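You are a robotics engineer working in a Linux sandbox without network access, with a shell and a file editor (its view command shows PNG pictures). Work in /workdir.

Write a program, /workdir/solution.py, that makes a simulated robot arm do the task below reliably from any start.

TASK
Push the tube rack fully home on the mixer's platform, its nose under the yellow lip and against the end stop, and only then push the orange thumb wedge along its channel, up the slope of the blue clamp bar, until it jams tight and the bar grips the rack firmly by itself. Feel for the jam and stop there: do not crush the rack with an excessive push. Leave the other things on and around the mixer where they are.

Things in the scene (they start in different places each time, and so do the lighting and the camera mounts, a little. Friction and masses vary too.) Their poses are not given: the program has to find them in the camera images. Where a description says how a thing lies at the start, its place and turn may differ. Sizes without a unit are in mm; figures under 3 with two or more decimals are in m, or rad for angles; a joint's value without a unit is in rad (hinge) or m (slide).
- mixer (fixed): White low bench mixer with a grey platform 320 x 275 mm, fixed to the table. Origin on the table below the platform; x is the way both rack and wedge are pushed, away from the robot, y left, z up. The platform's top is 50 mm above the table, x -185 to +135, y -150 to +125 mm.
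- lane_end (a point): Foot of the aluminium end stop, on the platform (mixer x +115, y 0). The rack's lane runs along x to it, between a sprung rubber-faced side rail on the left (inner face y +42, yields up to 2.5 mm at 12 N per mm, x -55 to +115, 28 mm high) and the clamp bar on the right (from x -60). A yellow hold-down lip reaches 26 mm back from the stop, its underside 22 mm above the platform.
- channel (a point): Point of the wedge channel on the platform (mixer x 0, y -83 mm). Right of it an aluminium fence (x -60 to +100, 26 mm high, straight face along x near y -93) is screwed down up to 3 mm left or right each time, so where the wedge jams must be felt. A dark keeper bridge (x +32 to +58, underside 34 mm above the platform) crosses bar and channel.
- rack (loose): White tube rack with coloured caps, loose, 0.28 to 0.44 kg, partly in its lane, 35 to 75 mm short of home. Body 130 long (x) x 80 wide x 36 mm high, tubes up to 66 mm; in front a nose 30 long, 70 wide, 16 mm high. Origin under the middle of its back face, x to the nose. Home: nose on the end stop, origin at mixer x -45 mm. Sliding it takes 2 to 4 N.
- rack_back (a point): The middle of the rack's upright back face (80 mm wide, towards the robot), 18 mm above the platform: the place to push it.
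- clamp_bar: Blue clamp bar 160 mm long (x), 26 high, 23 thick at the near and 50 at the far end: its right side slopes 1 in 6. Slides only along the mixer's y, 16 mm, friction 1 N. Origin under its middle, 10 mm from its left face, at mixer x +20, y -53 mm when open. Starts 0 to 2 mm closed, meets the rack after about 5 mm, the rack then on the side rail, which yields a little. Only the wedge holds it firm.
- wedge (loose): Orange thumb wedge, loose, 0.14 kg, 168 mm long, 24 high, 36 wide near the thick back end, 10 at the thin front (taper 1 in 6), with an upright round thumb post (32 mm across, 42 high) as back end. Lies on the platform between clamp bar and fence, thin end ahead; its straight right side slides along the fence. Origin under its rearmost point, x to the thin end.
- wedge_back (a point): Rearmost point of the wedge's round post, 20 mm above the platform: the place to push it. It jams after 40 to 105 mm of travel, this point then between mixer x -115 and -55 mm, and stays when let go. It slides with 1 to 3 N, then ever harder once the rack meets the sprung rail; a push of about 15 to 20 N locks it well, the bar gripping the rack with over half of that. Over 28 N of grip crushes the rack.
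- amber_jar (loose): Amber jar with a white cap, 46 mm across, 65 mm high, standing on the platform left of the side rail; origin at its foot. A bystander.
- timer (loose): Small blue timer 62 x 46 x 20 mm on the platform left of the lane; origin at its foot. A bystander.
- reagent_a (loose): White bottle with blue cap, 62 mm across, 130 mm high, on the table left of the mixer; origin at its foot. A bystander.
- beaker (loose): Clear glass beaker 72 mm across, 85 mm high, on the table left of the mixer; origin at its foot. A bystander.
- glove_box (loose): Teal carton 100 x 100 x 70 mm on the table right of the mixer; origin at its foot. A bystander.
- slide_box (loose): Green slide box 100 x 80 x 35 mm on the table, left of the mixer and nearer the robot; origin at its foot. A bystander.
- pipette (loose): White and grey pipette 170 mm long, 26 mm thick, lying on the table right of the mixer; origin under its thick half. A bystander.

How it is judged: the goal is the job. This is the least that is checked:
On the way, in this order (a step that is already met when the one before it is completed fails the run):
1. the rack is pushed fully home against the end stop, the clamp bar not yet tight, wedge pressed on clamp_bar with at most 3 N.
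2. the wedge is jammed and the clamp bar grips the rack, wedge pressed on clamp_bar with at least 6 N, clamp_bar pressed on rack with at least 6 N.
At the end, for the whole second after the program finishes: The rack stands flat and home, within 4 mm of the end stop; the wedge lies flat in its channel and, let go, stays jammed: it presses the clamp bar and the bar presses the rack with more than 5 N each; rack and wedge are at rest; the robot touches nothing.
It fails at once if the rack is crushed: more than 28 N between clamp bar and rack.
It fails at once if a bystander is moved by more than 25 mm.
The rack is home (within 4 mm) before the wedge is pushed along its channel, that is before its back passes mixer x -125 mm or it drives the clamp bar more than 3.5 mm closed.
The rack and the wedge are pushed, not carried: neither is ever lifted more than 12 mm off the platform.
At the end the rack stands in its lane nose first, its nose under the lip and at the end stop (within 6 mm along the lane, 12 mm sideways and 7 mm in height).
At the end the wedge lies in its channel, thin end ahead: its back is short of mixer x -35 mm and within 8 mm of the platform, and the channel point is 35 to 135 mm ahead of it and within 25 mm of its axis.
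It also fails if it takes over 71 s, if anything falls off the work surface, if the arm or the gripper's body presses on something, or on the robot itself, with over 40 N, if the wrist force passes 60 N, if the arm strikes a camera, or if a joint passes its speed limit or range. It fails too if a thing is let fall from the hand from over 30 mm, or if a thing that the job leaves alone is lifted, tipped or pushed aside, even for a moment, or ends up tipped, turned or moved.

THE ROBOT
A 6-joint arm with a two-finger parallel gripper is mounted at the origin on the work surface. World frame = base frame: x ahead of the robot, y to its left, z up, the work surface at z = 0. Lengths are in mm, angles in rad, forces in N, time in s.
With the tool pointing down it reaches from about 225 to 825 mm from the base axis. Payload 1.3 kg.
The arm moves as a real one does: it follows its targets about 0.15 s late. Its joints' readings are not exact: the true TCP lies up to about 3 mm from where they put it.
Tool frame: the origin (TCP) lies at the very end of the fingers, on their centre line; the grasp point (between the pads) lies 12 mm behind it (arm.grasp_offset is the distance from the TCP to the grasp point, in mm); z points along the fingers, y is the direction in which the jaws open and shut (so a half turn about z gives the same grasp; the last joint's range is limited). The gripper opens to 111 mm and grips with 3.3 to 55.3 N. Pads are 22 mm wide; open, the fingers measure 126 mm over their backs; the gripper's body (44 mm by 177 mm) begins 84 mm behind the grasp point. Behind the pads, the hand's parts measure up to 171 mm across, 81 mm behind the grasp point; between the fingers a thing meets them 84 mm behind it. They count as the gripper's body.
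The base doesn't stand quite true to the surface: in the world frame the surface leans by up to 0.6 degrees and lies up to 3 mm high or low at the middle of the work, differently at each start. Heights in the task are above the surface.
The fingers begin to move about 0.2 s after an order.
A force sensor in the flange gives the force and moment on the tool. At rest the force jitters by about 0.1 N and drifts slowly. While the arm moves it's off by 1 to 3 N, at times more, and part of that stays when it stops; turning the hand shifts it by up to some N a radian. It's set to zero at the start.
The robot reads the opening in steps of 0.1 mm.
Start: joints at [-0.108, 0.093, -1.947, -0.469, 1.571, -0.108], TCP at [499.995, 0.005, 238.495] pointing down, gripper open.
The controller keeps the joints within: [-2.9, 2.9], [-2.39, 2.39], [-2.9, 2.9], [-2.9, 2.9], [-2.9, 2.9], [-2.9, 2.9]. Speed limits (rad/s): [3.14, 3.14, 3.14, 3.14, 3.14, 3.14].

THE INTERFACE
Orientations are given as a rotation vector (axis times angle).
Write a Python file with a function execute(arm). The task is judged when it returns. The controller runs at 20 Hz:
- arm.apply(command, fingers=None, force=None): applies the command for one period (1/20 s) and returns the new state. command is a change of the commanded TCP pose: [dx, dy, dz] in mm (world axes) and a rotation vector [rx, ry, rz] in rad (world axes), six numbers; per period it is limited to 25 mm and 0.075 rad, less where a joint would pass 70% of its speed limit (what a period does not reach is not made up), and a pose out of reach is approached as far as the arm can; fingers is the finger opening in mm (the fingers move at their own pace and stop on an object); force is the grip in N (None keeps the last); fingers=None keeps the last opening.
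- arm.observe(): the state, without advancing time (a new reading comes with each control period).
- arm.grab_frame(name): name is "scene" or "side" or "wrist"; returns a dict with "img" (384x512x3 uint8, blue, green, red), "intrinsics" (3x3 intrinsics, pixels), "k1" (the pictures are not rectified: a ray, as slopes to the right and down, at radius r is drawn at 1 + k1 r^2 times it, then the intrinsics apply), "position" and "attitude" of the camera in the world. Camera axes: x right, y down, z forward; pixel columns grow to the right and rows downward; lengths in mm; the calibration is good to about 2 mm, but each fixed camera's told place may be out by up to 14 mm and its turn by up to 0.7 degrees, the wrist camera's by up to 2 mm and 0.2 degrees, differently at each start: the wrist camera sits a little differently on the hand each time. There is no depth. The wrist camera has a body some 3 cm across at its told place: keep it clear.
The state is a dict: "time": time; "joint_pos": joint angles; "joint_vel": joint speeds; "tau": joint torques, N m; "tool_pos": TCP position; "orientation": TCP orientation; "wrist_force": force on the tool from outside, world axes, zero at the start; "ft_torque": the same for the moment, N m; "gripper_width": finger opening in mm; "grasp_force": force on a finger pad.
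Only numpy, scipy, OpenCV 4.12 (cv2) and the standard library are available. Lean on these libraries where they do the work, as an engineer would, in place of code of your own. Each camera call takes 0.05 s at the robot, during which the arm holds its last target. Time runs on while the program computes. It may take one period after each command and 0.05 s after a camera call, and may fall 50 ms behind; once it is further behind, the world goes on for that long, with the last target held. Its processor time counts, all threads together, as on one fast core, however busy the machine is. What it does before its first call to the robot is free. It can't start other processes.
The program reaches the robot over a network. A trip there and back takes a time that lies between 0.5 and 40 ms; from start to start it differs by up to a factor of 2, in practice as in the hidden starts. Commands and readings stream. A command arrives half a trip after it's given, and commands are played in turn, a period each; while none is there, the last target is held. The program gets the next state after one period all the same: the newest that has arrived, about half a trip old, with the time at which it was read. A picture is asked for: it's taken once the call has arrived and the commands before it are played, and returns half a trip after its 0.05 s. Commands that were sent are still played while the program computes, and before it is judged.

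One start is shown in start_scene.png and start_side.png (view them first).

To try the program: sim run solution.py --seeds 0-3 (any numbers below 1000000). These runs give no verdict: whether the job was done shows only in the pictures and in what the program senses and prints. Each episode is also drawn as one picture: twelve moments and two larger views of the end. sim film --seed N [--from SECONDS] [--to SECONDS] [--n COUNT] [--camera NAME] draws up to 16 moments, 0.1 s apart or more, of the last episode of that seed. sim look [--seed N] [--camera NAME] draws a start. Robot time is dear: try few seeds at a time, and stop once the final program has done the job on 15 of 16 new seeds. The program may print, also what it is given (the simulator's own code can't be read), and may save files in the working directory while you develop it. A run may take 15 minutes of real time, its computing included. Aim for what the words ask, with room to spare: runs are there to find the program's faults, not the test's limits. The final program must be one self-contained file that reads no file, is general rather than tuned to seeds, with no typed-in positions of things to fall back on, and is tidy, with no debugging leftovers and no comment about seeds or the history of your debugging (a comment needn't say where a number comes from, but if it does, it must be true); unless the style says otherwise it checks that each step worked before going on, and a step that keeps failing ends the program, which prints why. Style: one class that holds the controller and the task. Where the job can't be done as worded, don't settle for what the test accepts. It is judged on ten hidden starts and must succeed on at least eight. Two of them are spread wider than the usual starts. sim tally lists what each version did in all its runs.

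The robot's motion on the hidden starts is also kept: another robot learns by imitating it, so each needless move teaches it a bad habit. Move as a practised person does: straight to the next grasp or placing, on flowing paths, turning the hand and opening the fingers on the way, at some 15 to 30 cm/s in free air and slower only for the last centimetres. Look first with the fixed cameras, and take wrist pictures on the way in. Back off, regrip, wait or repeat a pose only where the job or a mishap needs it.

View /workdir/start_scene.png

View /workdir/start_side.png

```bash
cd /workdir; ls -la; sim --help; sim run --help; sim look --help; sim film --help; nproc; python3 -c "import cv2,scipy,numpy;print(cv2.__version__,scipy.__version__,numpy.__version__)"
```

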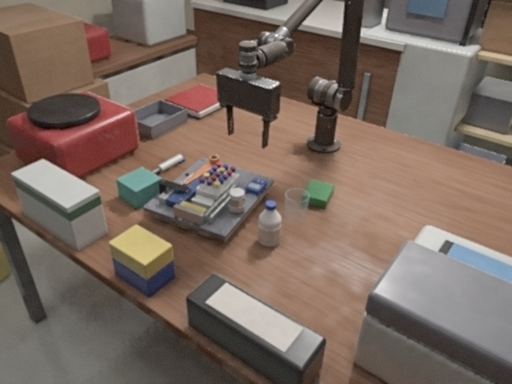

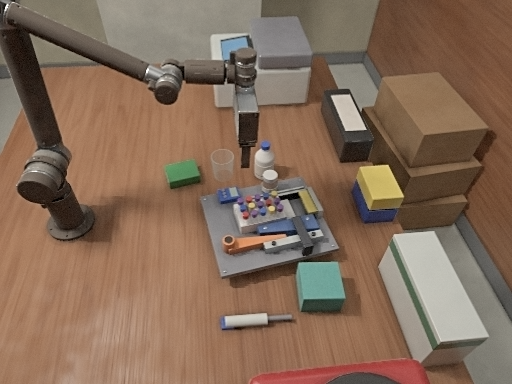

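```text
total 560
drwxr-xr-x  3 agent agent   4096 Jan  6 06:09 .
drwxr-xr-x 23 root  root    4096 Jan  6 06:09 ..
drwxr-xr-x  2 agent agent   4096 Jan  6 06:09 pics
-rw-r--r--  1 agent agent 274631 Jan  1  1970 start_scene.png
-rw-r--r--  1 agent agent 281400 Jan  1  1970 start_side.png
usage: sim [-h] {run,look,film,tally} ...

positional arguments:
  {run,look,film,tally}

options:
  -h, --help            show this help message and exit
usage: sim run [-h] [--seeds SEEDS] [--film] program

positional arguments:
  program

options:
  -h, --help     show this help message and exit
  --seeds SEEDS
  --film
usage: sim look [-h] [--seed SEED] [--camera CAMERA]

options:
  -h, --help       show this help message and exit
  --seed SEED
  --camera CAMERA
usage: sim film [-h] [--seed SEED] [--from START] [--to STOP] [--n N]
                [--camera CAMERA]

options:
  -h, --help       show this help message and exit
  --seed SEED
  --from START
  --to STOP
  --n N
  --camera CAMERA
4
4.12.0 1.16.1 2.3.5
```

```bash
cd /workdir; for s in 0 1 2; do for c in scene side wrist; do sim look --seed $s --camera $c; done; done; ls -la pics; sim tally
```

```text
picture: /workdir/pics/look_1.png
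picture: /workdir/pics/look_2.png
picture: /workdir/pics/look_3.png
picture: /workdir/pics/look_4.png
picture: /workdir/pics/look_5.png
picture: /workdir/pics/look_6.png
picture: /workdir/pics/look_7.png
picture: /workdir/pics/look_8.png
picture: /workdir/pics/look_9.png
total 2432
drwxr-xr-x 2 agent agent   4096 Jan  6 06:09 .
drwxr-xr-x 3 agent agent   4096 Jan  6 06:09 ..
-rw-r--r-- 1 agent agent 264727 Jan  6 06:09 look_1.png
-rw-r--r-- 1 agent agent 280835 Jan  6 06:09 look_2.png
-rw-r--r-- 1 agent agent 274897 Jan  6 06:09 look_3.png
-rw-r--r-- 1 agent agent 270617 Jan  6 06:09 look_4.png
-rw-r--r-- 1 agent agent 280847 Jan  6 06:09 look_5.png
-rw-r--r-- 1 agent agent 269131 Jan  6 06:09 look_6.png
-rw-r--r-- 1 agent agent 265792 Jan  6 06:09 look_7.png
-rw-r--r-- 1 agent agent 283535 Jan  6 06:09 look_8.png
-rw-r--r-- 1 agent agent 273405 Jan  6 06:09 look_9.png
no runs yet
```

```bash
cd /workdir; python3 -c "
import cv2,numpy as np
I=[cv2.imread(f'pics/look_{i}.png') for i in range(1,10)]
print(I[0].shape)
cv2.imwrite('m.png',np.vstack([np.hstack(I[i:i+3]) for i in (0,3,6)]))"
```

View /workdir/m.png

```text
(384, 512, 3)
```

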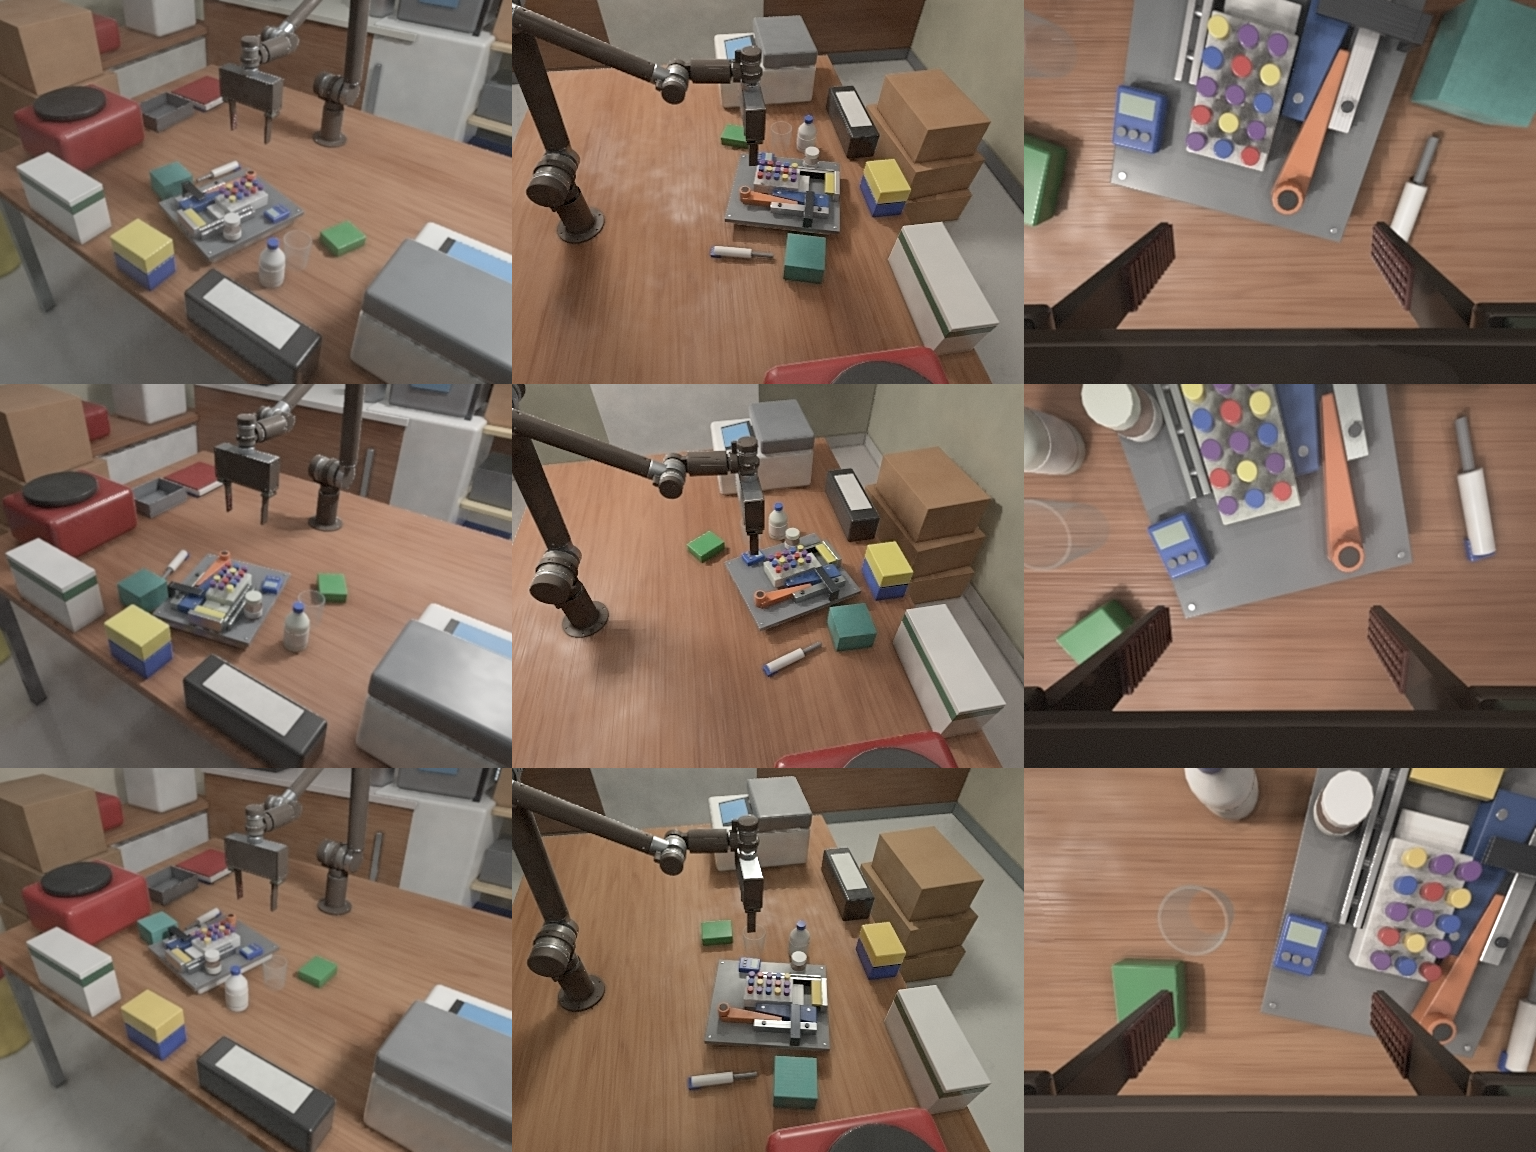

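```bash
cd /workdir; mkdir -p data; cat > cap.py <<'E'
import numpy as np, pickle, time, os
def execute(arm):
    s=arm.observe(); print(s)
    out=[]
    for n in ("scene","side","wrist"):
        f=arm.grab_frame(n); f['name']=n; f['state']=arm.observe(); out.append(f)
        print(n,{k:v for k,v in f.items() if k not in('img','state')})
    for i in range(14): s=arm.apply([0,0,6,0,0,0],fingers=0)
    for i in range(16): s=arm.apply([0,0,0,0,0,0]); print(s['time'],s['tool_pos'],s['gripper_width'],s['wrist_force'])
    f=arm.grab_frame('wrist'); f['name']='wrist'; f['state']=arm.observe(); out.append(f)
    k=len(os.listdir('/workdir/data'))
    pickle.dump(out,open(f'/workdir/data/cap_{k}.pkl','wb'))
E
sim run cap.py --seeds 0; ls data
```

```text
seed 0: ran (3.1 s)
  peaks (forces smoothed over 0.04 s; joint_speed as a share of its limit): {'wrist_N': 1.07, 'joint_speed': 0.12}
  printed:
    {'time': 0.0, 'joint_pos': array([-0.10511253,  0.09282691, -1.95408304, -0.45952303,  1.57656814,
           -0.10762335]), 'joint_vel': array([ 0.00181477, -0.00108319, -0.00106534, -0.00037417, -0.00037815,
           -0.00015062]), 'tau': array([-5.34007866e-02, -1.64018544e+01,  7.97553003e+00, -1.58414007e+00,
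           -3.84645628e-03,  2.89687484e-03]), 'tool_pos': array([495.37047295,   3.03494866, 233.82909564]), 'orientation': array([-3.13399108, -0.00385941,  0.02489084]), 'wrist_force': array([0., 0., 0.]), 'ft_torque': array([-2.98052229e-05, -4.19369008e-04,  2.53680674e-04]), 'grasp_force': 0.0, 'gripper_width': 111.09}
    scene {'intrinsics': array([[451.52683807,   0.        , 246.64413283],
           [  0.        , 451.52683807, 188.36083305],
           [  0.        ,   0.        ,   1.        ]]), 'k1': -0.004256337278869896, 'position': array([1366.65320179,  679.32739235,  869.31513503]), 'attitude': array([-1.07056422, -2.24436187,  1.12651571]), 'name': 'scene'}
    side {'intrinsics': array([[393.13303245,   0.        , 249.20193068],
           [  0.        , 393.13303245, 192.46789394],
           [  0.        ,   0.        ,   1.        ]]), 'k1': 0.01814127671641713, 'position': array([ 413.66393274, -771.93527714,  901.82205712]), 'attitude': array([-2.38723945,  0.1652761 , -0.06250145]), 'name': 'side'}
    wrist {'intrinsics': array([[310.20219563,   0.        , 258.42254844],
           [  0.        , 310.20219563, 190.61352376],
           [  0.        ,   0.        ,   1.        ]]), 'k1': 0.011683518109266105, 'position': array([566.93242227,  -3.95745447, 399.13528963]), 'attitude': array([ 2.08740654, -2.08310216, -0.28079254]), 'name': 'wrist'}
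    0.9667 [497.05668015   2.30189644 304.34665449] 34.615 [-0.70076695 -0.44561111 -1.19483084]
    1.0167 [497.30967591   2.30289332 310.23969551] 26.565 [ 0.26197802  0.06769534 -0.51466007]
    1.0667 [497.83975926   2.14097663 315.04769409] 18.63 [-0.26241183  0.69773688  0.22505593]
    1.1167 [498.20814638   1.95645131 317.89998926] 10.695 [-0.53906068  0.53107585 -0.40966517]
    1.1667 [498.34724008   1.86578836 319.19969771] 4.025 [-0.14561433  0.25109121 -0.76366688]
    1.2167 [498.48878164   1.76806709 319.83293446] 1.3800000000000001 [ 0.23831641  0.32746367 -0.84108166]
    1.2667 [498.67961991   1.59597571 320.37042497] 0.46 [ 0.13777551  0.29269333 -0.79298544]
    1.3167 [498.9574533    1.27836798 320.89854469] 0.46 [-0.46584987  0.13526022 -0.61715953]
    1.3667 [499.17066727   0.96665551 321.28733664] 0.46 [-0.57309268  0.82003851 -0.28749254]
    1.4167 [499.33384273   0.74699498 321.55861521] 0.46 [-0.2833857   0.56525114 -0.65006362]
    1.4667 [499.45674751   0.53717069 321.77070701] 0.46 [-0.11006892  0.50187664 -0.39389419]
    1.5167 [4.99549679e+02 3.75960927e-01 3.21927876e+02] 0.46 [-0.1992737   0.45639266 -0.52487243]
    1.5667 [4.99620071e+02 2.55804688e-01 3.22047274e+02] 0.46 [-0.29459127  0.25810777 -0.53358618]
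    1.6167 [4.99671413e+02 1.59095083e-01 3.22134730e+02] 0.46 [-0.24565434  0.18296924 -0.4926222 ]
    1.6667 [4.99712253e+02 9.37563683e-02 3.22203600e+02] 0.46 [ 0.19221008  0.51232413 -0.65162041]
    1.7167 [4.99743698e+02 4.77010339e-02 3.22257062e+02] 0.46 [ 0.19526579  0.73940539 -0.55175351]
seed 0 drawn, picture: /workdir/pics/film_1_0.png
1 run
cap_0.pkl
```

```bash
cd /workdir; python3 -c "
import cv2,numpy as np,pickle
from scipy.spatial.transform import Rotation as R
d=pickle.load(open('data/cap_0.pkl','rb'))
for f in d[2:]:
  s=f['state'];Rt=R.from_rotvec(s['orientation']);Rc=R.from_rotvec(f['attitude'])
  print(s['time'],s['tool_pos'],f['position'],Rt.inv().apply(f['position']-s['tool_pos']),(Rt.inv()*Rc).as_matrix().round(3),Rt.as_matrix().round(3))
cv2.imwrite('m.png',cv2.resize(d[3]['img'],None,fx=3,fy=3,interpolation=cv2.INTER_CUBIC))
cv2.imwrite('m2.png',cv2.resize(d[2]['img'],None,fx=3,fy=3,interpolation=cv2.INTER_CUBIC))
cv2.imwrite('m3.png',cv2.resize(d[1]['img'][100:300,170:400],None,fx=6,fy=6,interpolation=cv2.INTER_CUBIC))
"
```

View /workdir/m.png

View /workdir/m2.png

View /workdir/m3.png

View /workdir/pics/film_1_0.png

```text
0.2167 [495.3688395    3.01352969 233.84945246] [566.93242227  -3.95745447 399.13528963] [  68.91975392    5.9044629  -166.44684979] [[-0.001 -0.97  -0.243]
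 [ 1.    -0.001  0.   ]
 [-0.    -0.243  0.97 ]] [[ 1.     0.002 -0.016]
 [ 0.002 -1.     0.007]
 [-0.016 -0.007 -1.   ]]
1.7917 [4.99774411e+02 7.15502234e-03 3.22310822e+02] [568.82161794  -5.92729693 488.6655012 ] [  68.91073818    5.8915363  -166.41278141] [[-0.001 -0.97  -0.243]
 [ 1.    -0.001  0.   ]
 [-0.    -0.243  0.97 ]] [[ 1.    -0.    -0.001]
 [-0.    -1.     0.   ]
 [-0.001 -0.    -1.   ]]
```

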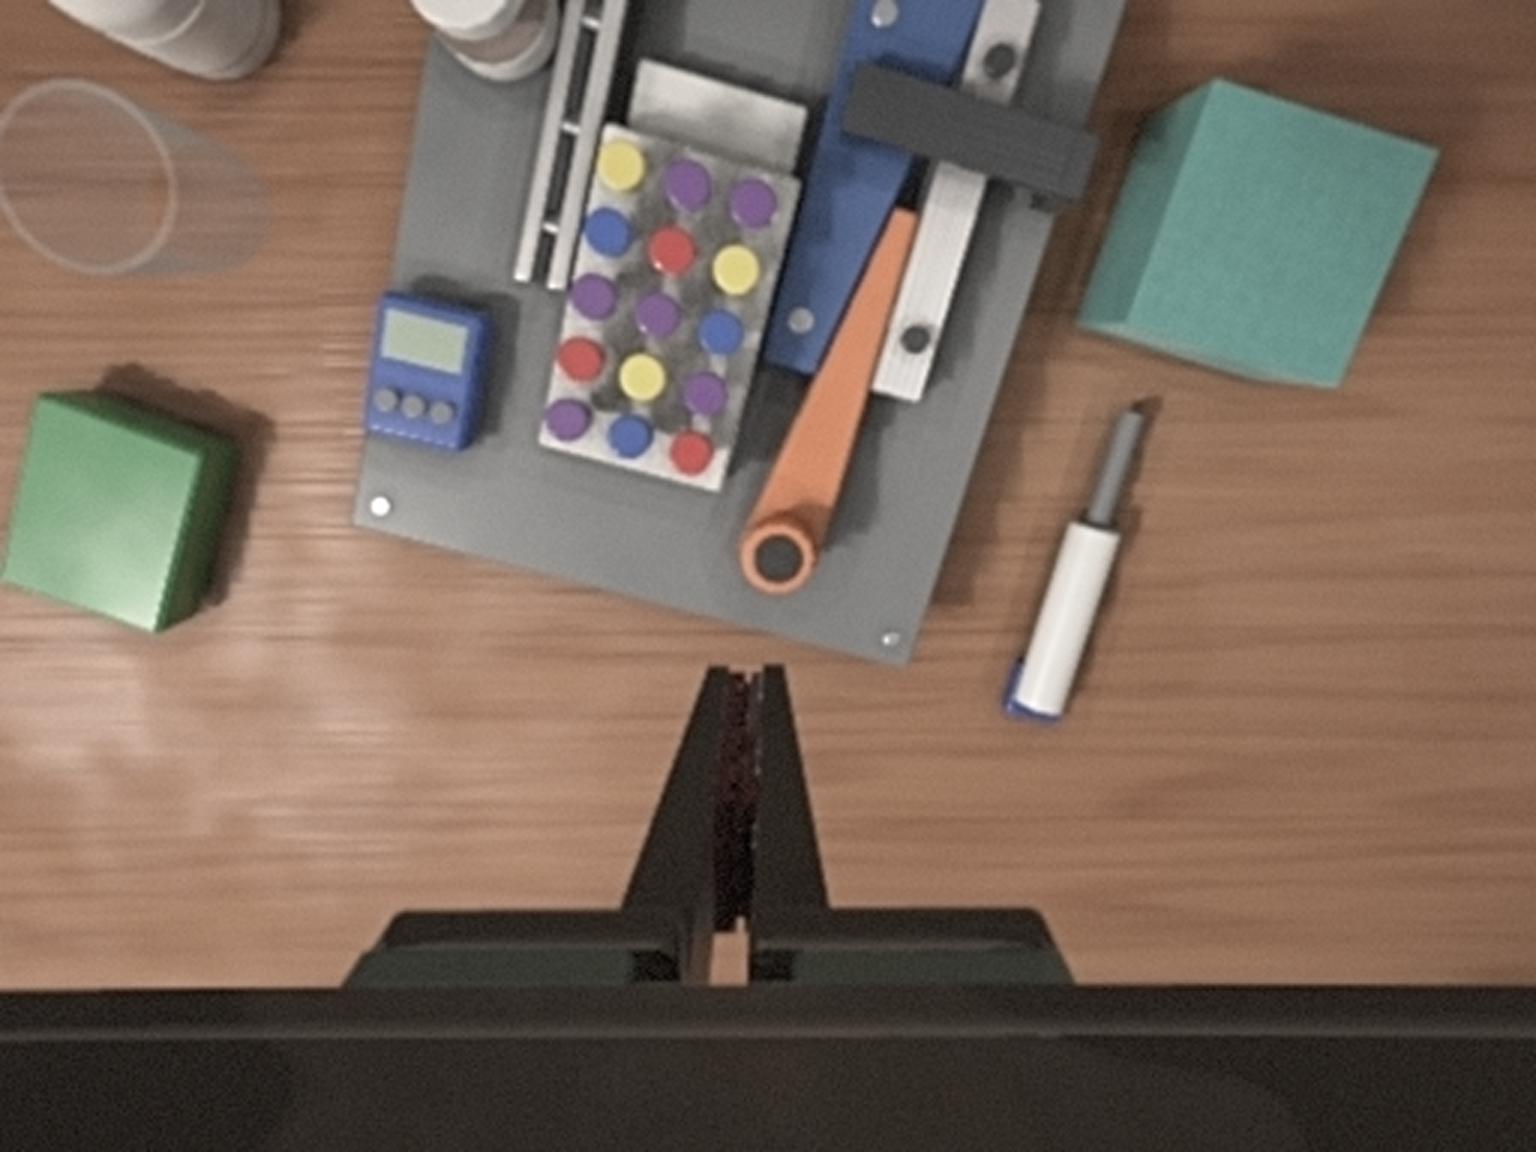

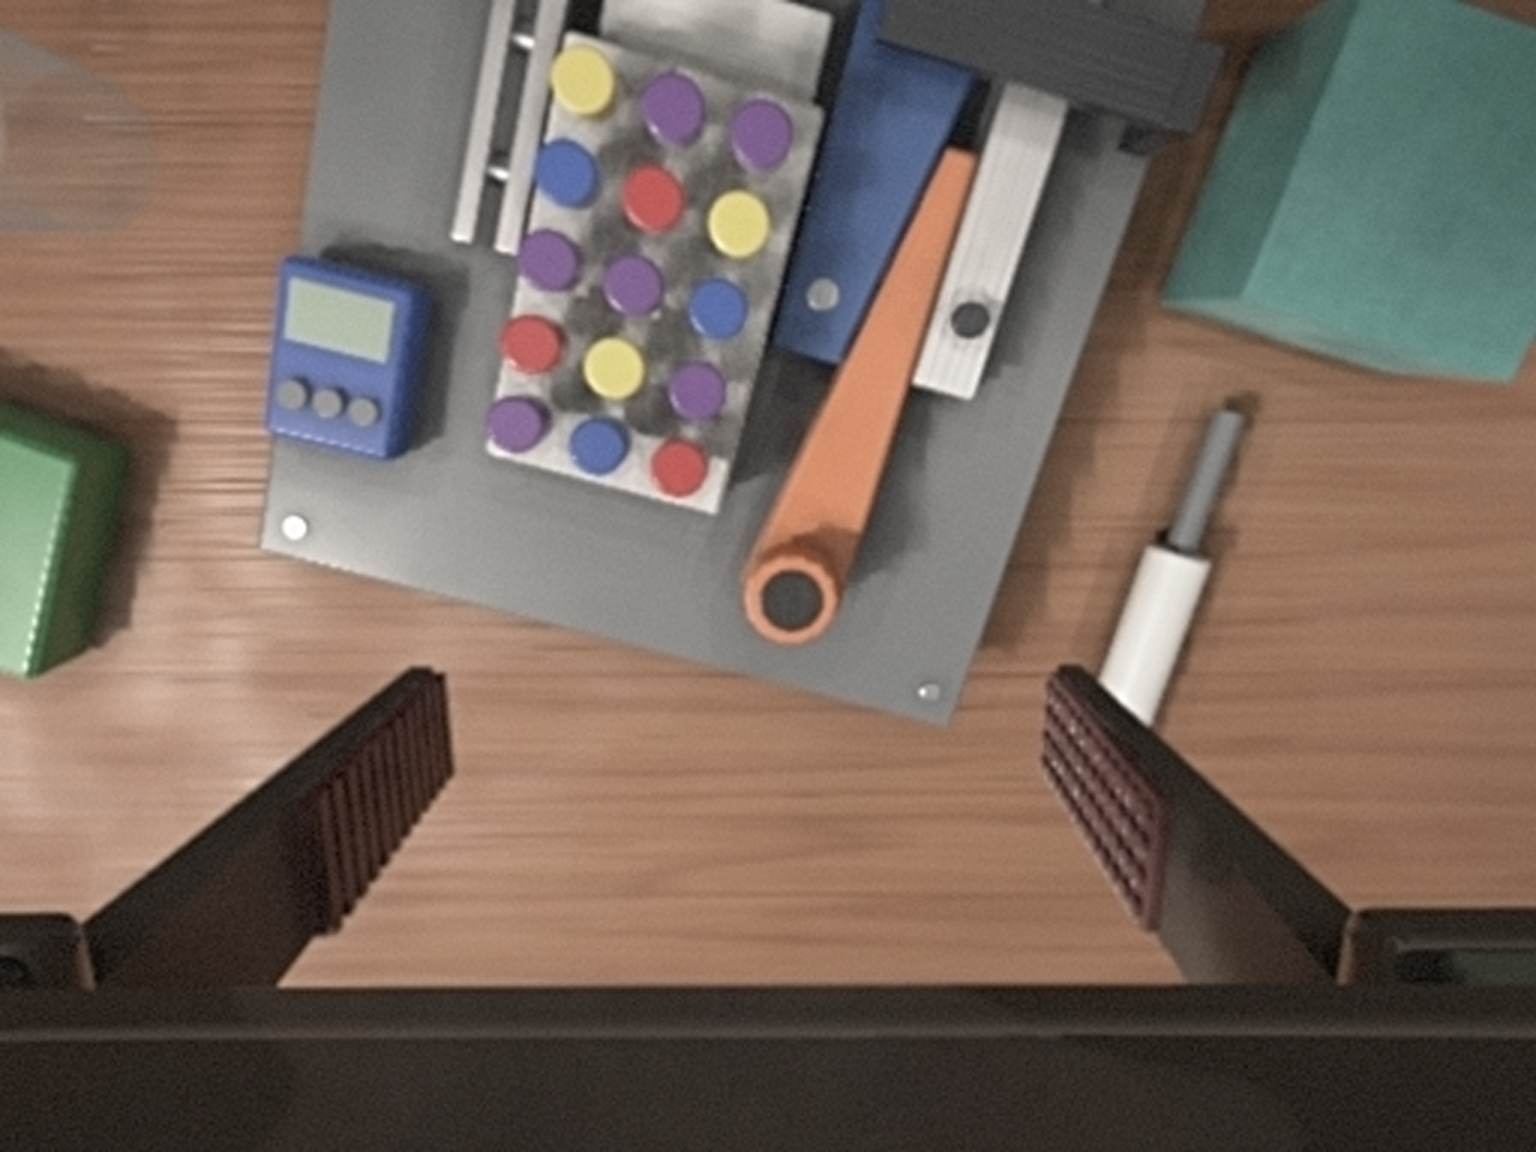

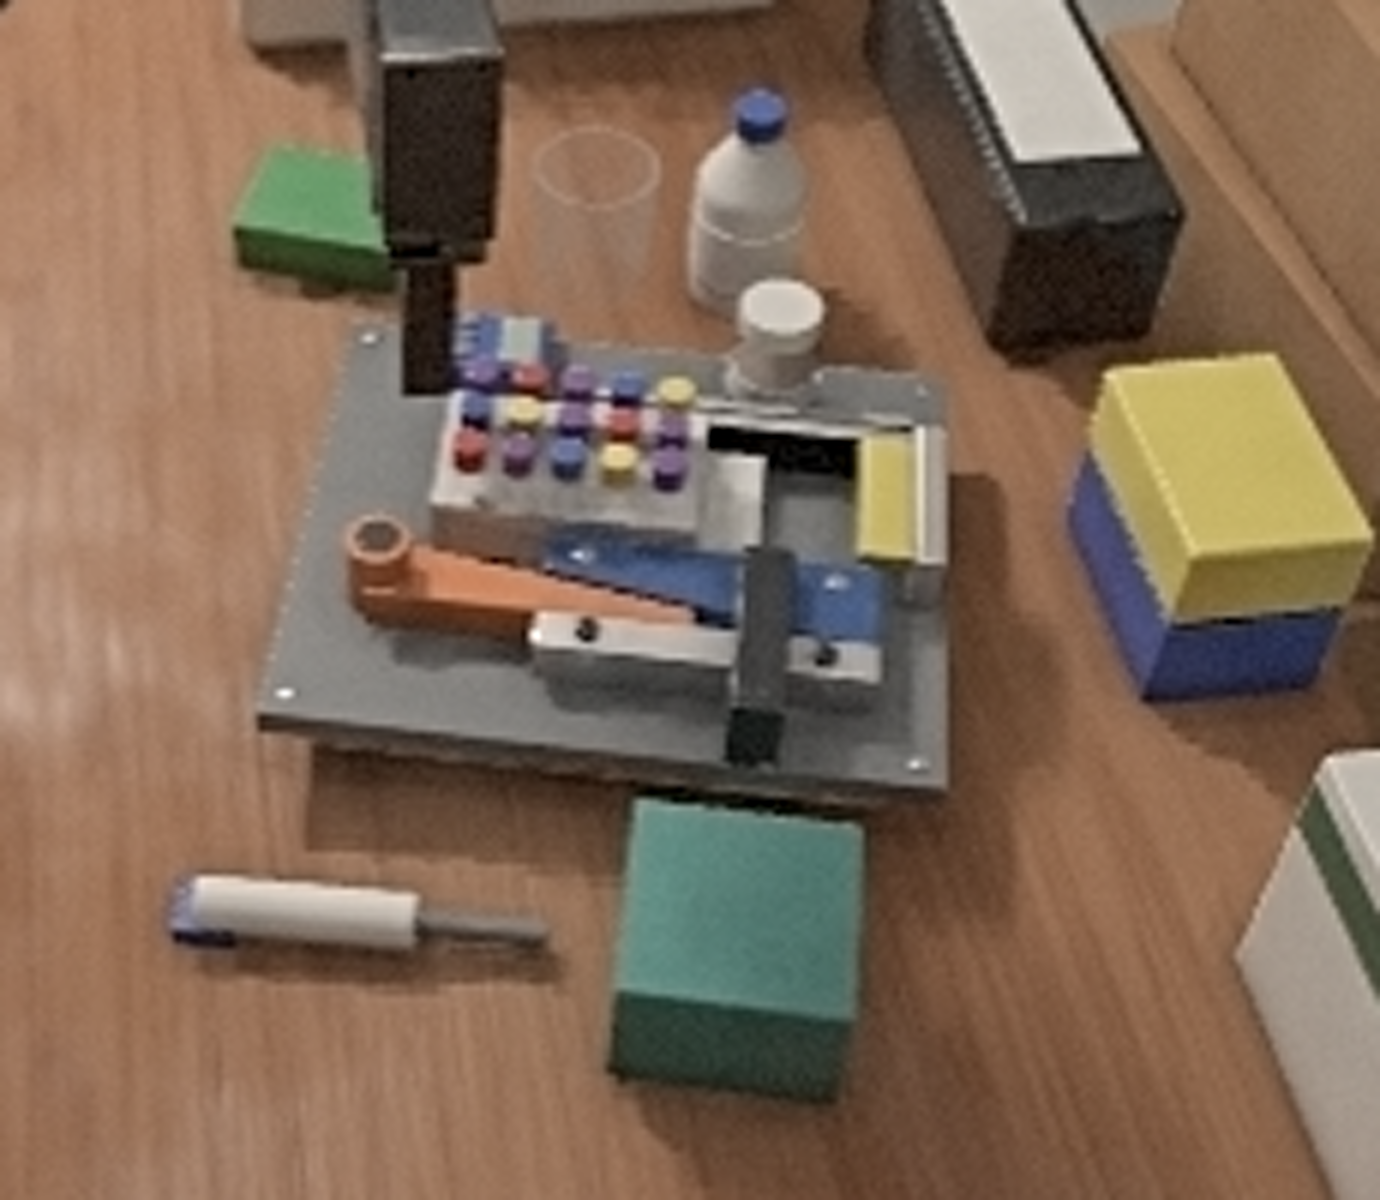

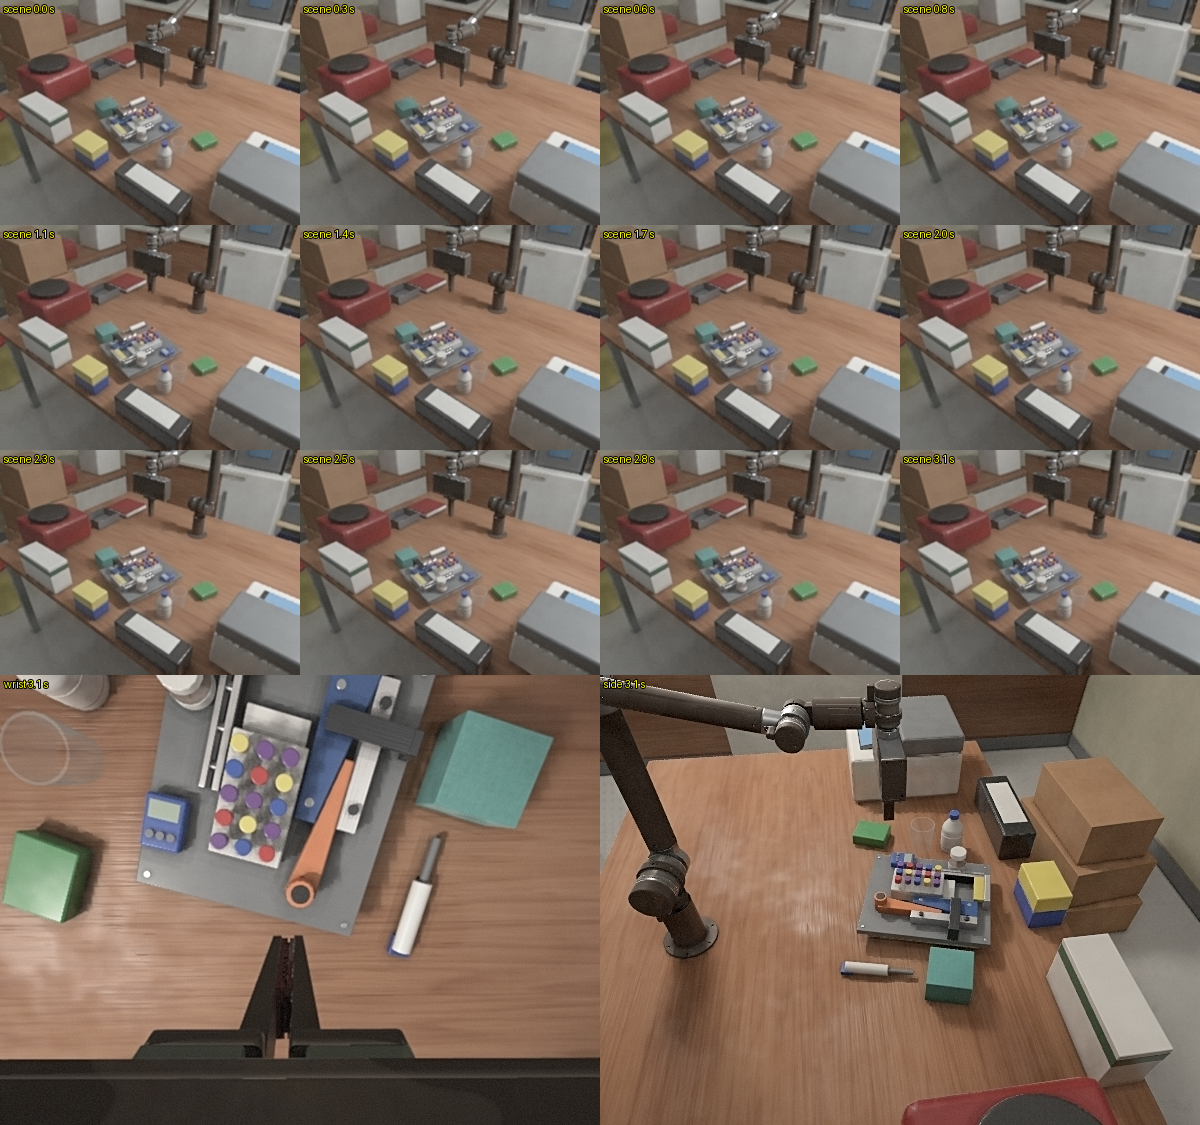

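```bash
cd /workdir; cat > geo.py <<'E'
import cv2,numpy as np,pickle
from scipy.spatial.transform import Rotation as R
def proj(f,P):
    q=(P-f['position'])@R.from_rotvec(f['attitude']).as_matrix(); s=q[...,:2]/q[...,2:]
    s=s*(1+f['k1']*(s**2).sum(-1,keepdims=True));K=f['intrinsics'];return s*K[0,0]+K[:2,2]
def back(f,uv,z):
    K=f['intrinsics'];d=(np.array(uv)-K[:2,2])/K[0,0];s=d
    for _ in range(4): s=d/(1+f['k1']*(s@s))
    r=R.from_rotvec(f['attitude']).apply([*s,1]);return f['position']+r*(z-f['position'][2])/r[2]
def rect(f,pose,h,sc=4,xr=(-200,150),yr=(-165,140)):
    x,y=np.meshgrid(np.arange(*xr,1/sc),np.arange(yr[1],yr[0],-1/sc))
    c,s=np.cos(pose[3]),np.sin(pose[3])
    P=np.stack([pose[0]+c*x-s*y,pose[1]+s*x+c*y,0*x+pose[2]+h],-1)
    im=cv2.remap(f['img'],proj(f,P).astype('f4'),None,cv2.INTER_CUBIC)
    for X in range(-200,150,20):
        u=int((X-xr[0])*sc);cv2.putText(im,str(X),(u,12),0,.4,(0,255,0))
        for Y in range(-160,140,20):
            v=int((yr[1]-Y)*sc);cv2.circle(im,(u,v),1,(0,255,0),-1);cv2.putText(im,str(Y),(0,v),0,.4,(0,255,0))
    return im
if __name__=='__main__':
    d=pickle.load(open('data/cap_0.pkl','rb'))
    for f,a,b in((d[3],(353,523),(907,665)),(d[2],(261,546),(950,726))):
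      for z in (46,50,54):
        A=back(f,(np.array(a)-1)/3,z);B=back(f,(np.array(b)-1)/3,z);print(z,A,B,np.linalg.norm(A-B),np.arctan2(-(A-B)[0],(A-B)[1]))
    f=d[3];A=back(f,(np.array((353,523))-1)/3,50);B=back(f,(np.array((907,665))-1)/3,50)
    t=np.arctan2(-(A-B)[0],(A-B)[1]);ex=np.array([np.cos(t),np.sin(t),0]);ey=np.array([-ex[1],ex[0],0])
    o=(A+B)/2+185*ex+12.5*ey;print(o,t)
    cv2.imwrite('m.png',rect(f,[*o,t],25));cv2.imwrite('m2.png',rect(f,[*o,t],66));cv2.imwrite('m3.png',rect(d[1],[*o,t],25))
E
python3 geo.py
```

View /workdir/m.png

View /workdir/m2.png

View /workdir/m3.png

```text
46 [482.81497774 198.47381705  46.        ] [409.87872941 -71.48370157  46.        ] 279.63683265416046 -0.2638765790086138
50 [483.59214823 196.62681417  50.        ] [411.31496411 -70.89132286  50.        ] 277.10998715210064 -0.26387657900861383
54 [484.36931871 194.77981129  54.        ] [412.75119881 -70.29894415  54.        ] 274.58314165004094 -0.26387657900861383
46 [482.89435696 199.40821719  46.        ] [407.90729296 -72.83371518  46.        ] 282.38046941015745 -0.2687777768438849
50 [483.84626483 197.10467316  50.        ] [409.70858707 -72.05354664  50.        ] 279.1819165868564 -0.2687777768438849
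54 [484.7981727  194.80112914  54.        ] [411.50988118 -71.2733781   54.        ] 275.98336376355536 -0.2687777768438849
[629.31030074  26.68246612  50.        ] -0.26387657900861383
```

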